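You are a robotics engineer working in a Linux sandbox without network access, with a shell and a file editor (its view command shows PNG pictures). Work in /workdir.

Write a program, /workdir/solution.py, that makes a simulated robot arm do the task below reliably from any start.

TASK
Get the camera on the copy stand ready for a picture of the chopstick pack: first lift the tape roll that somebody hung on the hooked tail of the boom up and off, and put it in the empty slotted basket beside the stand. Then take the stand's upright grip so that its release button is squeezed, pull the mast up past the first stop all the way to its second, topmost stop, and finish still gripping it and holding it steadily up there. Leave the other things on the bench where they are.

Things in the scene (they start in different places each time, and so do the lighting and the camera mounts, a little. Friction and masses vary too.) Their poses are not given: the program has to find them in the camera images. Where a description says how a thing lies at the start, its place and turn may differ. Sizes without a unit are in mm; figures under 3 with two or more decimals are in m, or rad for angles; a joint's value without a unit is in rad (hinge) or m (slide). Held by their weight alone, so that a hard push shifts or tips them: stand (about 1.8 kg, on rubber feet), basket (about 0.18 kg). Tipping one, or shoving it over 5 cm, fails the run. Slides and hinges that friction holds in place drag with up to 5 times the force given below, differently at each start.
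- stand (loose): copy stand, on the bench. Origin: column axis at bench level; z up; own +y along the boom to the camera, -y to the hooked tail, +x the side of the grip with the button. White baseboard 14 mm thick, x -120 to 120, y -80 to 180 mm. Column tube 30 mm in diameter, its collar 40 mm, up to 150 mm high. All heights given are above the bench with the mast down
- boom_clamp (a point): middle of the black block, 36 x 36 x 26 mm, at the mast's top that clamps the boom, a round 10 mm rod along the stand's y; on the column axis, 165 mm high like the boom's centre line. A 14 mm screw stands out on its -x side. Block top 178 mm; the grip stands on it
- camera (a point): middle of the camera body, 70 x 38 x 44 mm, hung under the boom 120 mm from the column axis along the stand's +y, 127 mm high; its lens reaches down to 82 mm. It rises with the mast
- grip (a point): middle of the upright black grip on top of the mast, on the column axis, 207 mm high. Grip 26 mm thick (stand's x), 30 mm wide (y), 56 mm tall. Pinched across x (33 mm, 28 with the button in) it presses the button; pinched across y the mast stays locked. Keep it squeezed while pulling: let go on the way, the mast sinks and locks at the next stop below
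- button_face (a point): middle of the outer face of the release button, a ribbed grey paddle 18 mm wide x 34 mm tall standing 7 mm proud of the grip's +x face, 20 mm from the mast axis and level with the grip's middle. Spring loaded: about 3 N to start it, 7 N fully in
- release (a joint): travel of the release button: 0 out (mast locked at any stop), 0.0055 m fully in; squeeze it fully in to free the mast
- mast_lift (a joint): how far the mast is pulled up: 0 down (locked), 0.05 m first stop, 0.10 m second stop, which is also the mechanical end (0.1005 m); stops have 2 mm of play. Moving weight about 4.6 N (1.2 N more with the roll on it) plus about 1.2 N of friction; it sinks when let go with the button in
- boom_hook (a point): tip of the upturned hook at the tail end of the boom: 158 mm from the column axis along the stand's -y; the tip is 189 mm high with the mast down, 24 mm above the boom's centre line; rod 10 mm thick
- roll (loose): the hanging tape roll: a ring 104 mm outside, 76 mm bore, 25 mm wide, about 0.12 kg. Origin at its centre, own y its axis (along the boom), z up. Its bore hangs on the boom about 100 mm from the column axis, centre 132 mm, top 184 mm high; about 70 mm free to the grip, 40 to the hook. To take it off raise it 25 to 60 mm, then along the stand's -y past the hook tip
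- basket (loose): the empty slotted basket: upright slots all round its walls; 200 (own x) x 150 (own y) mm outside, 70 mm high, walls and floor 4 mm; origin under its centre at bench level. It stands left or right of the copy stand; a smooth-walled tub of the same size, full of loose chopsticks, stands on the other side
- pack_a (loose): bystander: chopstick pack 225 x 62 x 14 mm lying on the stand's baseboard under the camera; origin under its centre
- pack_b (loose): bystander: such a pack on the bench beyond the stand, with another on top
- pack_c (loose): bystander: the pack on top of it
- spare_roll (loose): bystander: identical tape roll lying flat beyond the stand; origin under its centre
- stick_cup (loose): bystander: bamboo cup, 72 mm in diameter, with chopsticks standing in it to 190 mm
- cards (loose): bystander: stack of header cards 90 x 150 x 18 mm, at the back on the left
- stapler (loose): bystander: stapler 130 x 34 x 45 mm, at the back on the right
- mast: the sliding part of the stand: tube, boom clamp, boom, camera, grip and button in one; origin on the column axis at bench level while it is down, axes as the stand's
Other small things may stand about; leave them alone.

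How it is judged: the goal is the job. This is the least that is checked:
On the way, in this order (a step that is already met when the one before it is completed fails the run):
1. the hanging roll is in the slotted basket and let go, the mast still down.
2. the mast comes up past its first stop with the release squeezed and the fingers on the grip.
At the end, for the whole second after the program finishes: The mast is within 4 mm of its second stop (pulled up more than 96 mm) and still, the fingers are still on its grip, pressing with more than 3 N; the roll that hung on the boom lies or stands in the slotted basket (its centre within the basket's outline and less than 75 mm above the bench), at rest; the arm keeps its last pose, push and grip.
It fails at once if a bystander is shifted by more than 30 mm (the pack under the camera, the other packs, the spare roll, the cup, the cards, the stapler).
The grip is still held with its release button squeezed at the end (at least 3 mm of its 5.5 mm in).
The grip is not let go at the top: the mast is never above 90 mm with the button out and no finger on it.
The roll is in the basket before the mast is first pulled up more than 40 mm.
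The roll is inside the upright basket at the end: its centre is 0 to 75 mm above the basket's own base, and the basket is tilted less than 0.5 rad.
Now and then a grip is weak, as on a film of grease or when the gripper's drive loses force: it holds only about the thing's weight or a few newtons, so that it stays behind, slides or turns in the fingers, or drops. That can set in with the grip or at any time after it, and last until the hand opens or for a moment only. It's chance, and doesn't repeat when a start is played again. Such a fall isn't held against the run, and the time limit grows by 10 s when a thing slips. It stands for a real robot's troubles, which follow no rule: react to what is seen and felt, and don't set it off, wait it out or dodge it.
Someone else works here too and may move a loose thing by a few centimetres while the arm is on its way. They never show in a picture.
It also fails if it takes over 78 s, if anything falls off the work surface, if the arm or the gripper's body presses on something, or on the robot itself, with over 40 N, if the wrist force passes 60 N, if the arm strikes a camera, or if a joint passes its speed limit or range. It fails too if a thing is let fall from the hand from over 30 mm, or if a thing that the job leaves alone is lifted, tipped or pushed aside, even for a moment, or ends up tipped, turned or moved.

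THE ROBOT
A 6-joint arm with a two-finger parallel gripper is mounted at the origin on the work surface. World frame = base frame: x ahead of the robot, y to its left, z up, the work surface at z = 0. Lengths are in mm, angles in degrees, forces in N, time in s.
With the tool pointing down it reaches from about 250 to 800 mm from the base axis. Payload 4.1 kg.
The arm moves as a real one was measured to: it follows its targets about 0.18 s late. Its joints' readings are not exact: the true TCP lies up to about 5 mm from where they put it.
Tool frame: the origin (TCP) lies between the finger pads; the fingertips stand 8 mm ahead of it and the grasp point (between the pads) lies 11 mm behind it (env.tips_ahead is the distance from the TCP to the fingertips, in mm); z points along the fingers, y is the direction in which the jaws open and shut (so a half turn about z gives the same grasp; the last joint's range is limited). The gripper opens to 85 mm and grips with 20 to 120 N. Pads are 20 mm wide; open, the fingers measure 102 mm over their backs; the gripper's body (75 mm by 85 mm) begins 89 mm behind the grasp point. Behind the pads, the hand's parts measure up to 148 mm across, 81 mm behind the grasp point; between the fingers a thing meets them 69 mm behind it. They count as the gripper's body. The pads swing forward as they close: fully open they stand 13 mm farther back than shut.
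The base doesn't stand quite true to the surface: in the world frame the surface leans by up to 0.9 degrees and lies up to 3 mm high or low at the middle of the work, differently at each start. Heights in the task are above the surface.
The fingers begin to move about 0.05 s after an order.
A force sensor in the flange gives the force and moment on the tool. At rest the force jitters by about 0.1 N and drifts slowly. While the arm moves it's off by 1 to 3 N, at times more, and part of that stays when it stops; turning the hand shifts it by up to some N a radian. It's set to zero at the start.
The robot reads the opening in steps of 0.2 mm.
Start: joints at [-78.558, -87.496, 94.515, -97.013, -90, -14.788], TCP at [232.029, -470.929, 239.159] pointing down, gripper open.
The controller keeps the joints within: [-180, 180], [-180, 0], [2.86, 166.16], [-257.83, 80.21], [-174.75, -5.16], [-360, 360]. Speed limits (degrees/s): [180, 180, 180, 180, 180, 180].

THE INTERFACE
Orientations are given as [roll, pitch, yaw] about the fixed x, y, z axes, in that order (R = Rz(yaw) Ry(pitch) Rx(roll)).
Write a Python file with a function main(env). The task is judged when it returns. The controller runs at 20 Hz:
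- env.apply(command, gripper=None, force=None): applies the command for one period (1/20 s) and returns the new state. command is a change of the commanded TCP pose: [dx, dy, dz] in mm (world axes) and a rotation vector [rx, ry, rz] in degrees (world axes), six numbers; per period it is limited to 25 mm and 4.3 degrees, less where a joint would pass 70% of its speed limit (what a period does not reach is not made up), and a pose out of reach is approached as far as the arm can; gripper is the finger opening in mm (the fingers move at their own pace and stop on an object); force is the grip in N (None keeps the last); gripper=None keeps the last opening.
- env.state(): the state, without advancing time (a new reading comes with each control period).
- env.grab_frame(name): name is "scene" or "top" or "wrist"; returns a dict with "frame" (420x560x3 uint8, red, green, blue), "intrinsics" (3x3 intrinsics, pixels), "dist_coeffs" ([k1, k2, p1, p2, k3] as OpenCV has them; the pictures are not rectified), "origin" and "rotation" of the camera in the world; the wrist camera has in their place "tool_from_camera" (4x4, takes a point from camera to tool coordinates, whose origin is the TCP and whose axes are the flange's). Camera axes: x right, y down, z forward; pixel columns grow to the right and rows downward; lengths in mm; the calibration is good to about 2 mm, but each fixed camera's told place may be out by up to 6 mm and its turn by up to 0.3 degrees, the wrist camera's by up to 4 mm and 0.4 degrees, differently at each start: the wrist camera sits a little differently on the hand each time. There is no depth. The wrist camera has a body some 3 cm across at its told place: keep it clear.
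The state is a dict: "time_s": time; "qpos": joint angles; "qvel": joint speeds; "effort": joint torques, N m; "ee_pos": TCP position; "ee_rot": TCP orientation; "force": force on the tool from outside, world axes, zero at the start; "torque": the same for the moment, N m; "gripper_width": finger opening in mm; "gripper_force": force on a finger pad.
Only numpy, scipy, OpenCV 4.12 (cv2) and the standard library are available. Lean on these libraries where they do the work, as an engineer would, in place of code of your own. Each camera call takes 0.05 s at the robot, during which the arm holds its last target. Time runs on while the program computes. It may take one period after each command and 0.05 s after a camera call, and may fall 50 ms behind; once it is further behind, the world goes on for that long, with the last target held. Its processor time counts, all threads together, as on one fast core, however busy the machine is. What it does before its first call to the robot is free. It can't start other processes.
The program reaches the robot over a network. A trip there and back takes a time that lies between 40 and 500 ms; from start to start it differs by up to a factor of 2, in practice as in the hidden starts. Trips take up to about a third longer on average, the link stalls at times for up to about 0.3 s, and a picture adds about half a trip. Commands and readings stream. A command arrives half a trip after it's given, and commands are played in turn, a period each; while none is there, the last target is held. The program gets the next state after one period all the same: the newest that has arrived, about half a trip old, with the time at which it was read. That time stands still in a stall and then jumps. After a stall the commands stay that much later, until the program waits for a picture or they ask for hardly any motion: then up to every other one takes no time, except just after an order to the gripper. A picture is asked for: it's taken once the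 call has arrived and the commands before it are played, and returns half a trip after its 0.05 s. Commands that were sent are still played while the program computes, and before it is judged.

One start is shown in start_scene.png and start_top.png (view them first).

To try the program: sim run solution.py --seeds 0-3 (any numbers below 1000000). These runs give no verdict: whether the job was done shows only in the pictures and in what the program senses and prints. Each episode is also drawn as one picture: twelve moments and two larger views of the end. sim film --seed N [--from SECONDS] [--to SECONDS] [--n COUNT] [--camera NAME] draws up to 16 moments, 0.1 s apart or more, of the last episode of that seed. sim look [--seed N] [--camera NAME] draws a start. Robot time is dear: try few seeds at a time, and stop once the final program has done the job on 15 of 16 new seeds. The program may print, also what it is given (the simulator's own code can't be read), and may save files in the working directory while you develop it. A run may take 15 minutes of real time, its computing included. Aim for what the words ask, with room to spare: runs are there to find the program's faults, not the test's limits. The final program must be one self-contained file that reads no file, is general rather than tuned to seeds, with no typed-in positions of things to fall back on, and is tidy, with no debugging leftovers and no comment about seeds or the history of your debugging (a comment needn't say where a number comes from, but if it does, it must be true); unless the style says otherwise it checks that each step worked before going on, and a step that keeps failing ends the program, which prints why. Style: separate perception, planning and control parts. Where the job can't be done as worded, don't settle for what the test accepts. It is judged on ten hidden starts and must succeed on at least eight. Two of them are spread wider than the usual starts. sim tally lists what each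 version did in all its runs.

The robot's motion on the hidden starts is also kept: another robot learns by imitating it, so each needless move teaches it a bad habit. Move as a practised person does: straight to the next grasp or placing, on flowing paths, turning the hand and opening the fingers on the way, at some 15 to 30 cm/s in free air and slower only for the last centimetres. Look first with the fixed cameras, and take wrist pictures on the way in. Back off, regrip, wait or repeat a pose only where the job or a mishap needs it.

View /workdir/start_scene.png

View /workdir/start_top.png

```bash
cd /workdir; ls -la; sim --help; sim run --help; sim look --help; sim film --help; nproc; python3 -V
```

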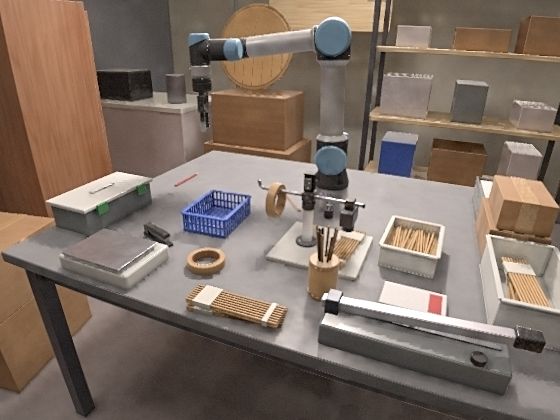

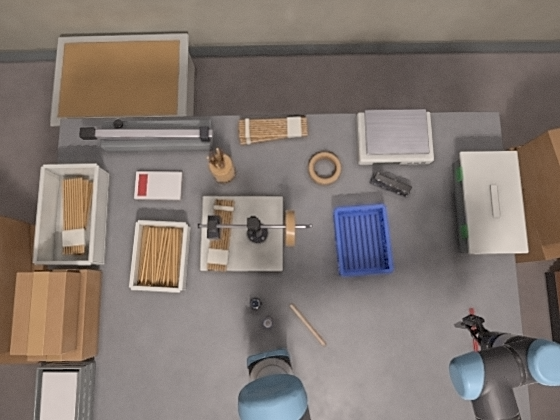

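```text
total 656
drwxr-xr-x  3 agent agent   4096 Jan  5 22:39 .
drwxr-xr-x 23 root  root    4096 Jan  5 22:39 ..
drwxr-xr-x  2 agent agent   4096 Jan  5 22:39 pics
-rw-r--r--  1 agent agent 343628 Jan  1  1970 start_scene.png
-rw-r--r--  1 agent agent 314743 Jan  1  1970 start_top.png
usage: sim [-h] {run,look,film,tally} ...

positional arguments:
  {run,look,film,tally}

options:
  -h, --help            show this help message and exit
usage: sim run [-h] [--seeds SEEDS] [--film] program

positional arguments:
  program

options:
  -h, --help     show this help message and exit
  --seeds SEEDS
  --film
usage: sim look [-h] [--seed SEED] [--camera CAMERA]

options:
  -h, --help       show this help message and exit
  --seed SEED
  --camera CAMERA
usage: sim film [-h] [--seed SEED] [--from START] [--to STOP] [--n N]
                [--camera CAMERA]

options:
  -h, --help       show this help message and exit
  --seed SEED
  --from START
  --to STOP
  --n N
  --camera CAMERA
4
Python 3.13.15
```

```bash
cd /workdir; for s in 0 1 2; do time sim look --seed $s; done; sim look --seed 1 --camera wrist; sim look --seed 1 --camera top; ls -la pics; python3 -c "import cv2,scipy,numpy;print(cv2.__version__,scipy.__version__,numpy.__version__)"; python3 -c "import matplotlib"; sim tally
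```

```text
picture: /workdir/pics/look_1.png
picture: /workdir/pics/look_2.png
picture: /workdir/pics/look_3.png
picture: /workdir/pics/look_4.png
picture: /workdir/pics/look_5.png
total 1596
drwxr-xr-x 2 agent agent   4096 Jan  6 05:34 .
drwxr-xr-x 3 agent agent   4096 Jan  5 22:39 ..
-rw-r--r-- 1 agent agent 330255 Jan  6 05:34 look_1.png
-rw-r--r-- 1 agent agent 337169 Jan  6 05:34 look_2.png
-rw-r--r-- 1 agent agent 325602 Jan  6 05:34 look_3.png
-rw-r--r-- 1 agent agent 302333 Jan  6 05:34 look_4.png
-rw-r--r-- 1 agent agent 322179 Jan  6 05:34 look_5.png
4.12.0 1.16.1 2.3.5
no runs yet

real	0m2.342s
user	0m0.030s
sys	0m0.000s

real	0m2.192s
user	0m0.024s
sys	0m0.008s

real	0m2.145s
user	0m0.024s
sys	0m0.007s
Traceback (most recent call last):
  File "<string>", line 1, in <module>
    import matplotlib
ModuleNotFoundError: No module named 'matplotlib'
```

```bash
cd /workdir; for s in 0 2 3 4 5 6 7 8; do sim look --seed $s --camera top; done; python3 -c "
import cv2,numpy as np
im=[cv2.imread(f'pics/look_{i}.png') for i in range(1,14)]
cv2.imwrite('m1.png',np.vstack([np.hstack(im[0:2]),np.hstack(im[2:4])]))
cv2.imwrite('m2.png',np.vstack([np.hstack(im[4+3*i:7+3*i]) for i in range(3)]))
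"
```

View /workdir/m1.png

View /workdir/m2.png

```text
picture: /workdir/pics/look_6.png
picture: /workdir/pics/look_7.png
picture: /workdir/pics/look_8.png
picture: /workdir/pics/look_9.png
picture: /workdir/pics/look_10.png
picture: /workdir/pics/look_11.png
picture: /workdir/pics/look_12.png
picture: /workdir/pics/look_13.png
```

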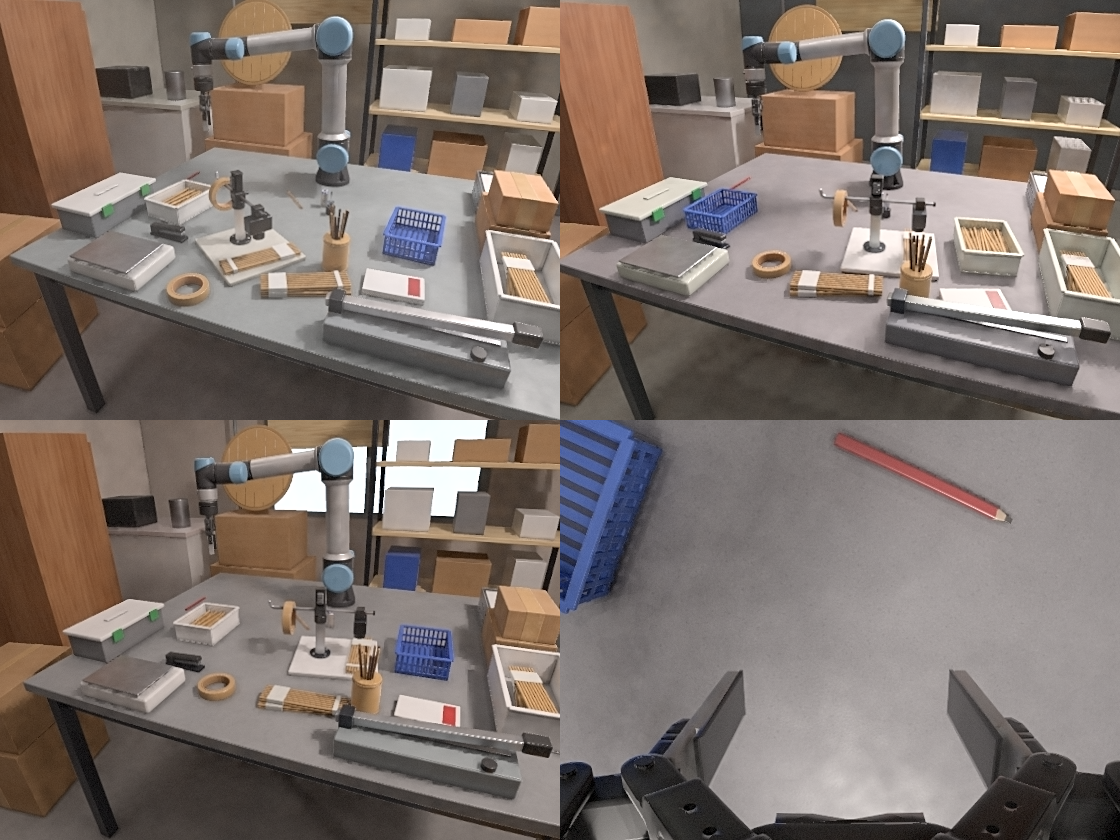

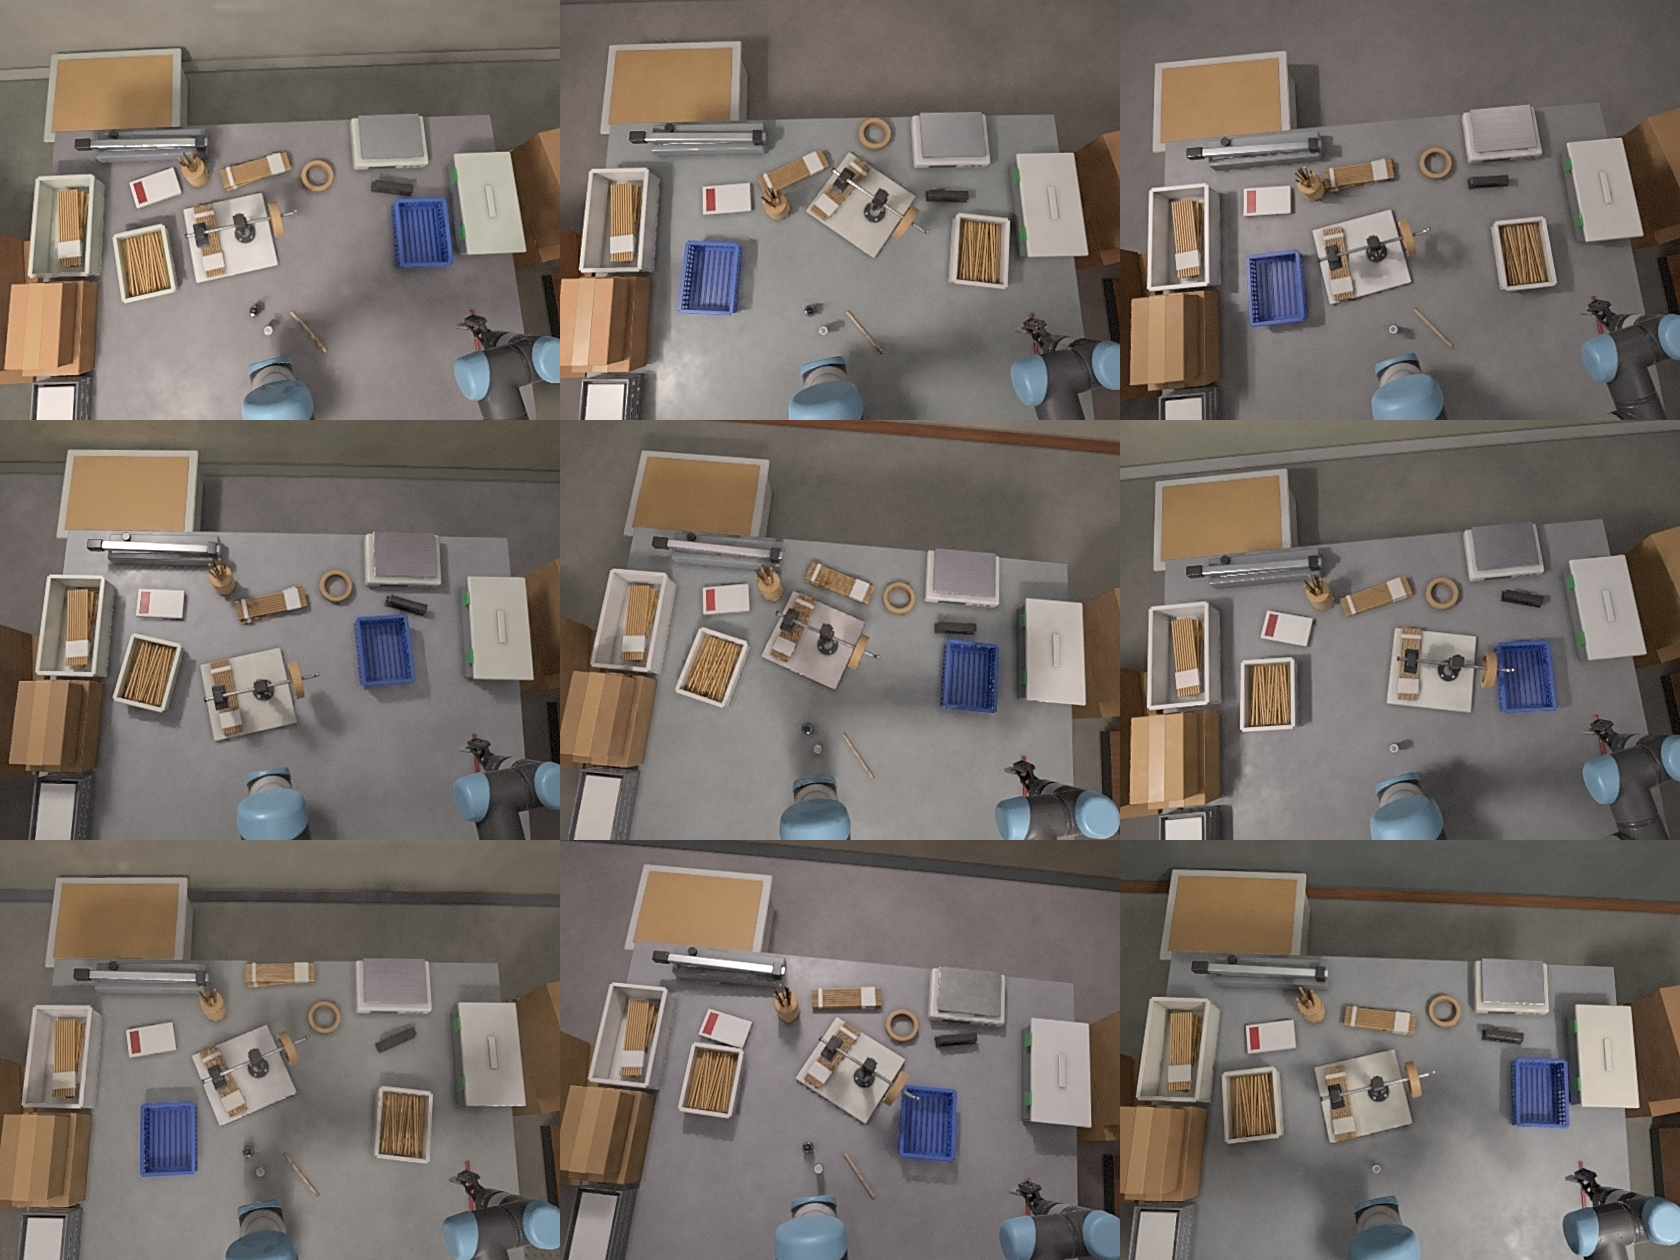

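```bash
cd /workdir; mkdir -p data dev; cat > dev/cap0.py <<'E'
import numpy as np, pickle, time, os
def main(env):
    print(env.state(), env.tips_ahead)
    d={}
    for n in ("top","scene","wrist"):
        d[n]=env.grab_frame(n); print(n, env.state()["time_s"], {k:np.round(v,3).tolist() for k,v in d[n].items() if k!="frame"})
    d['state']=env.state()
    i=0
    while os.path.exists(f"/workdir/data/s{i}.pkl"): i+=1
    pickle.dump(d,open(f"/workdir/data/s{i}.pkl","wb"))
E
sim run dev/cap0.py --seeds 0; ls data
```

```text
seed 0: ran (1.95 s)
  peaks (forces smoothed over 0.04 s; joint_speed as a share of its limit): {'wrist_N': 0.02, 'joint_speed': 0.0}
  printed:
    {'time_s': 0.0, 'qpos': array([-78.55801411, -87.49615571,  94.51534707, -97.01321387,
           -90.00021046, -14.78849906]), 'qvel': array([ 0.02835532, -0.01566257, -0.09257977,  0.01915715, -0.07117811,
            0.00816158]), 'effort': array([-1.29540912e-01, -2.45748757e+01, -2.29603515e+01, -2.55613332e+00,
           -8.15097225e-03,  1.56057973e-02]), 'ee_pos': array([ 232.03076988, -470.92737201,  239.15471578]), 'ee_rot': array([-1.79998678e+02,  5.83319877e-03, -6.37695150e+01]), 'force': array([0., 0., 0.]), 'torque': array([-5.78733315e-05, -8.14296264e-04,  4.92576279e-04]), 'gripper_force': 0.0, 'gripper_width': 85.49799999999999} 8.0
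    top 0.1583 {'intrinsics': [[421.374, 0.0, 276.051], [0.0, 421.374, 212.007], [0.0, 0.0, 1.0]], 'dist_coeffs': [-0.025, 0.0, 0.0, 0.0, 0.0], 'origin': [354.183, -12.365, 1316.912], 'rotation': [-168.131, 0.603, -91.421]}
    scene 0.3833 {'intrinsics': [[368.858, 0.0, 285.047], [0.0, 368.858, 210.086], [0.0, 0.0, 1.0]], 'dist_coeffs': [-0.07, 0.0, 0.0, 0.0, 0.0], 'origin': [1478.457, 348.0, 605.938], 'rotation': [-116.297, -0.918, 111.26]}
    wrist 0.6 {'intrinsics': [[446.856, 0.0, 282.643], [0.0, 446.856, 205.443], [0.0, 0.0, 1.0]], 'dist_coeffs': [-0.145, 0.0, 0.0, 0.0, 0.0], 'tool_from_camera': [[-0.001, -0.974, -0.228, 67.897], [1.0, -0.001, -0.0, -3.428], [0.0, -0.228, 0.974, -180.192], [0.0, 0.0, 0.0, 1.0]]}
1 run
s0.pkl
```

```bash
cd /workdir; sed -i 's/    print(env.state(), env.tips_ahead)//' dev/cap0.py; for s in 1 2 3 5 7; do sim run dev/cap0.py --seeds $s | grep -v peaks; done; ls data; python3 -c "
import cv2,numpy as np,pickle
D=[pickle.load(open(f'data/s{i}.pkl','rb')) for i in range(6)]
im=[cv2.resize(d['wrist']['frame'][220:380,90:490,::-1],None,fx=2,fy=2,interpolation=cv2.INTER_CUBIC) for d in D]
cv2.imwrite('m1.png',np.vstack([np.hstack(im[2*i:2*i+2]) for i in range(3)]))
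im=[cv2.resize(d['top']['frame'][140:330,170:410,::-1],None,fx=2.5,fy=2.5,interpolation=cv2.INTER_CUBIC) for d in D]
cv2.imwrite('m2.png',np.vstack([np.hstack(im[3*i:3*i+3]) for i in range(2)]))
"
```

View /workdir/m1.png

View /workdir/m2.png

```text
seed 1: ran (1.82 s)
  printed:
    top 0.1333 {'intrinsics': [[421.374, 0.0, 276.051], [0.0, 421.374, 212.007], [0.0, 0.0, 1.0]], 'dist_coeffs': [-0.025, 0.0, 0.0, 0.0, 0.0], 'origin': [352.947, 10.302, 1338.313], 'rotation': [-168.392, 0.47, -92.259]}
    scene 0.3 {'intrinsics': [[368.858, 0.0, 285.047], [0.0, 368.858, 210.086], [0.0, 0.0, 1.0]], 'dist_coeffs': [-0.07, 0.0, 0.0, 0.0, 0.0], 'origin': [1487.993, 332.091, 550.784], 'rotation': [-114.146, -0.673, 109.513]}
    wrist 0.475 {'intrinsics': [[446.856, 0.0, 282.643], [0.0, 446.856, 205.443], [0.0, 0.0, 1.0]], 'dist_coeffs': [-0.145, 0.0, 0.0, 0.0, 0.0], 'tool_from_camera': [[-0.001, -0.974, -0.228, 67.897], [1.0, -0.001, -0.0, -3.429], [0.0, -0.228, 0.974, -180.19], [0.0, 0.0, 0.0, 1.0]]}
1 run
seed 2: ran (1.96 s)
  printed:
    top 0.1583 {'intrinsics': [[421.374, 0.0, 276.051], [0.0, 421.374, 212.007], [0.0, 0.0, 1.0]], 'dist_coeffs': [-0.025, 0.0, 0.0, 0.0, 0.0], 'origin': [344.229, 12.212, 1339.534], 'rotation': [-167.742, 0.469, -95.74]}
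    scene 0.3833 {'intrinsics': [[368.858, 0.0, 285.047], [0.0, 368.858, 210.086], [0.0, 0.0, 1.0]], 'dist_coeffs': [-0.07, 0.0, 0.0, 0.0, 0.0], 'origin': [1496.046, 353.075, 591.813], 'rotation': [-115.911, 0.744, 111.495]}
    wrist 0.6083 {'intrinsics': [[446.856, 0.0, 282.643], [0.0, 446.856, 205.443], [0.0, 0.0, 1.0]], 'dist_coeffs': [-0.145, 0.0, 0.0, 0.0, 0.0], 'tool_from_camera': [[-0.001, -0.974, -0.228, 67.899], [1.0, -0.001, -0.0, -3.431], [0.0, -0.228, 0.974, -180.188], [0.0, 0.0, 0.0, 1.0]]}
1 run
seed 3: ran (1.78 s)
  printed:
    top 0.1167 {'intrinsics': [[421.374, 0.0, 276.051], [0.0, 421.374, 212.007], [0.0, 0.0, 1.0]], 'dist_coeffs': [-0.025, 0.0, 0.0, 0.0, 0.0], 'origin': [340.865, 3.58, 1335.585], 'rotation': [-168.707, 0.537, -88.673]}
    scene 0.2917 {'intrinsics': [[368.858, 0.0, 285.047], [0.0, 368.858, 210.086], [0.0, 0.0, 1.0]], 'dist_coeffs': [-0.07, 0.0, 0.0, 0.0, 0.0], 'origin': [1487.991, 341.202, 600.151], 'rotation': [-116.652, 0.495, 110.946]}
    wrist 0.45 {'intrinsics': [[446.856, 0.0, 282.643], [0.0, 446.856, 205.443], [0.0, 0.0, 1.0]], 'dist_coeffs': [-0.145, 0.0, 0.0, 0.0, 0.0], 'tool_from_camera': [[-0.001, -0.974, -0.228, 67.898], [1.0, -0.001, -0.0, -3.429], [0.0, -0.228, 0.974, -180.191], [0.0, 0.0, 0.0, 1.0]]}
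1 run
seed 5: ran (1.91 s)
  printed:
    top 0.15 {'intrinsics': [[421.374, 0.0, 276.051], [0.0, 421.374, 212.007], [0.0, 0.0, 1.0]], 'dist_coeffs': [-0.025, 0.0, 0.0, 0.0, 0.0], 'origin': [346.657, 3.954, 1325.681], 'rotation': [-168.365, 0.895, -95.955]}
    scene 0.3583 {'intrinsics': [[368.858, 0.0, 285.047], [0.0, 368.858, 210.086], [0.0, 0.0, 1.0]], 'dist_coeffs': [-0.07, 0.0, 0.0, 0.0, 0.0], 'origin': [1484.789, 333.265, 589.637], 'rotation': [-115.379, -1.875, 111.783]}
    wrist 0.5583 {'intrinsics': [[446.856, 0.0, 282.643], [0.0, 446.856, 205.443], [0.0, 0.0, 1.0]], 'dist_coeffs': [-0.145, 0.0, 0.0, 0.0, 0.0], 'tool_from_camera': [[-0.001, -0.974, -0.228, 67.899], [1.0, -0.001, -0.0, -3.431], [0.0, -0.228, 0.974, -180.189], [0.0, 0.0, 0.0, 1.0]]}
1 run
seed 7: ran (1.81 s)
  printed:
    top 0.125 {'intrinsics': [[421.374, 0.0, 276.051], [0.0, 421.374, 212.007], [0.0, 0.0, 1.0]], 'dist_coeffs': [-0.025, 0.0, 0.0, 0.0, 0.0], 'origin': [323.863, -16.291, 1318.727], 'rotation': [-166.901, 0.248, -83.961]}
    scene 0.2917 {'intrinsics': [[368.858, 0.0, 285.047], [0.0, 368.858, 210.086], [0.0, 0.0, 1.0]], 'dist_coeffs': [-0.07, 0.0, 0.0, 0.0, 0.0], 'origin': [1468.547, 328.949, 573.116], 'rotation': [-115.221, 0.827, 110.556]}
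    wrist 0.4667 {'intrinsics': [[446.856, 0.0, 282.643], [0.0, 446.856, 205.443], [0.0, 0.0, 1.0]], 'dist_coeffs': [-0.145, 0.0, 0.0, 0.0, 0.0], 'tool_from_camera': [[-0.001, -0.974, -0.228, 67.897], [1.0, -0.001, -0.0, -3.43], [0.0, -0.228, 0.974, -180.189], [0.0, 0.0, 0.0, 1.0]]}
1 run
s0.pkl
s1.pkl
s2.pkl
s3.pkl
s4.pkl
s5.pkl
```

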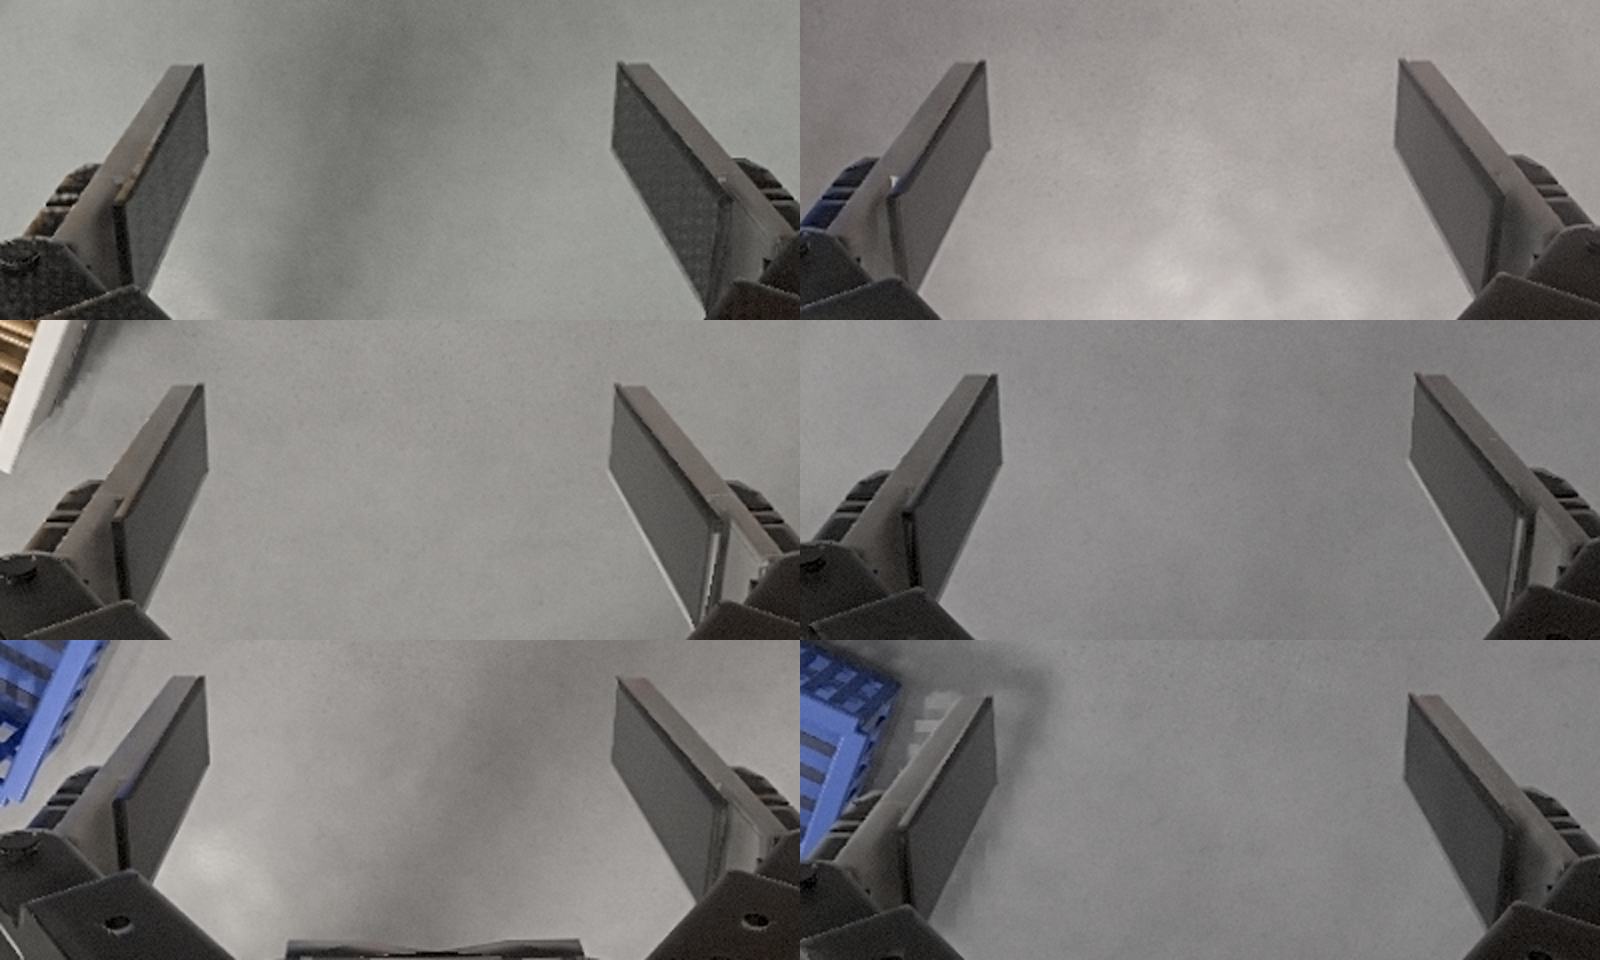

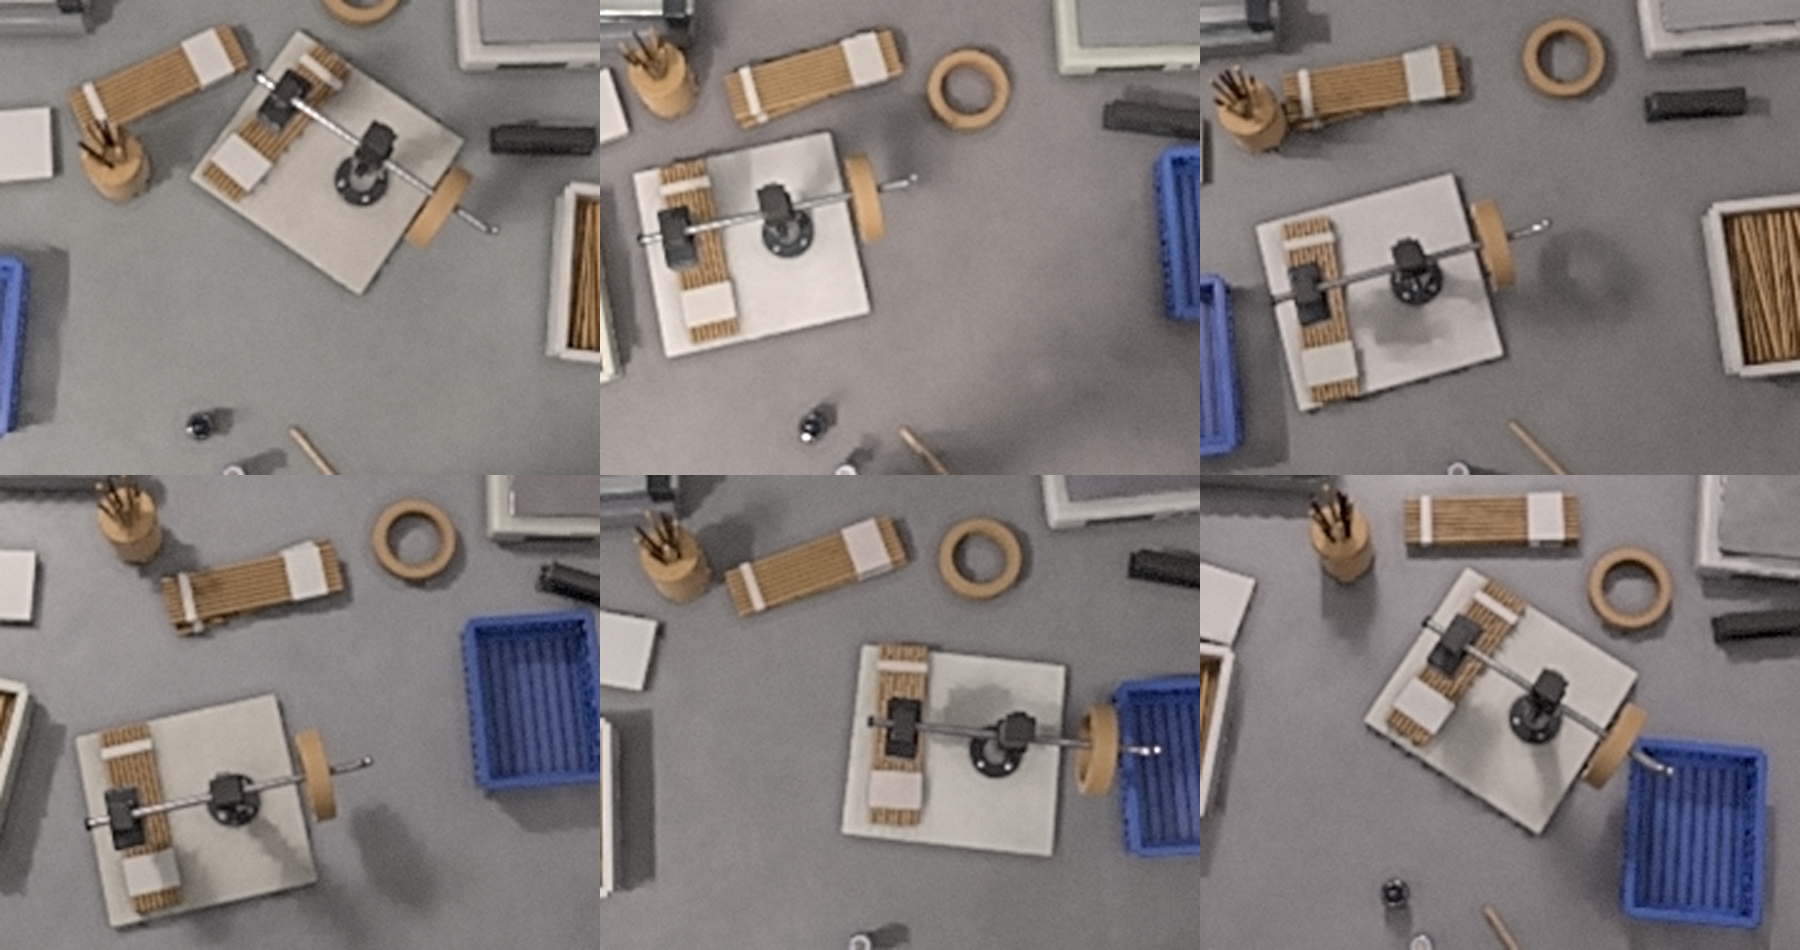

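```bash
cd /workdir; mkdir -p looks; for s in $(seq 100 147); do f=$(sim look --seed $s --camera top | awk '{print $2}'); cp $f looks/top_$s.png; done; python3 -c "
import cv2,numpy as np
im=[cv2.resize(cv2.imread(f'looks/top_{i}.png')[100:380,70:490],None,fx=0.72,fy=0.72,interpolation=cv2.INTER_AREA) for i in range(100,148)]
for i,m in enumerate(im): cv2.putText(m,str(100+i),(2,195),0,0.5,(0,255,255),1)
cv2.imwrite('m2.png',np.vstack([np.hstack(im[6*i:6*i+6]) for i in range(8)]))
"
```

View /workdir/m2.png

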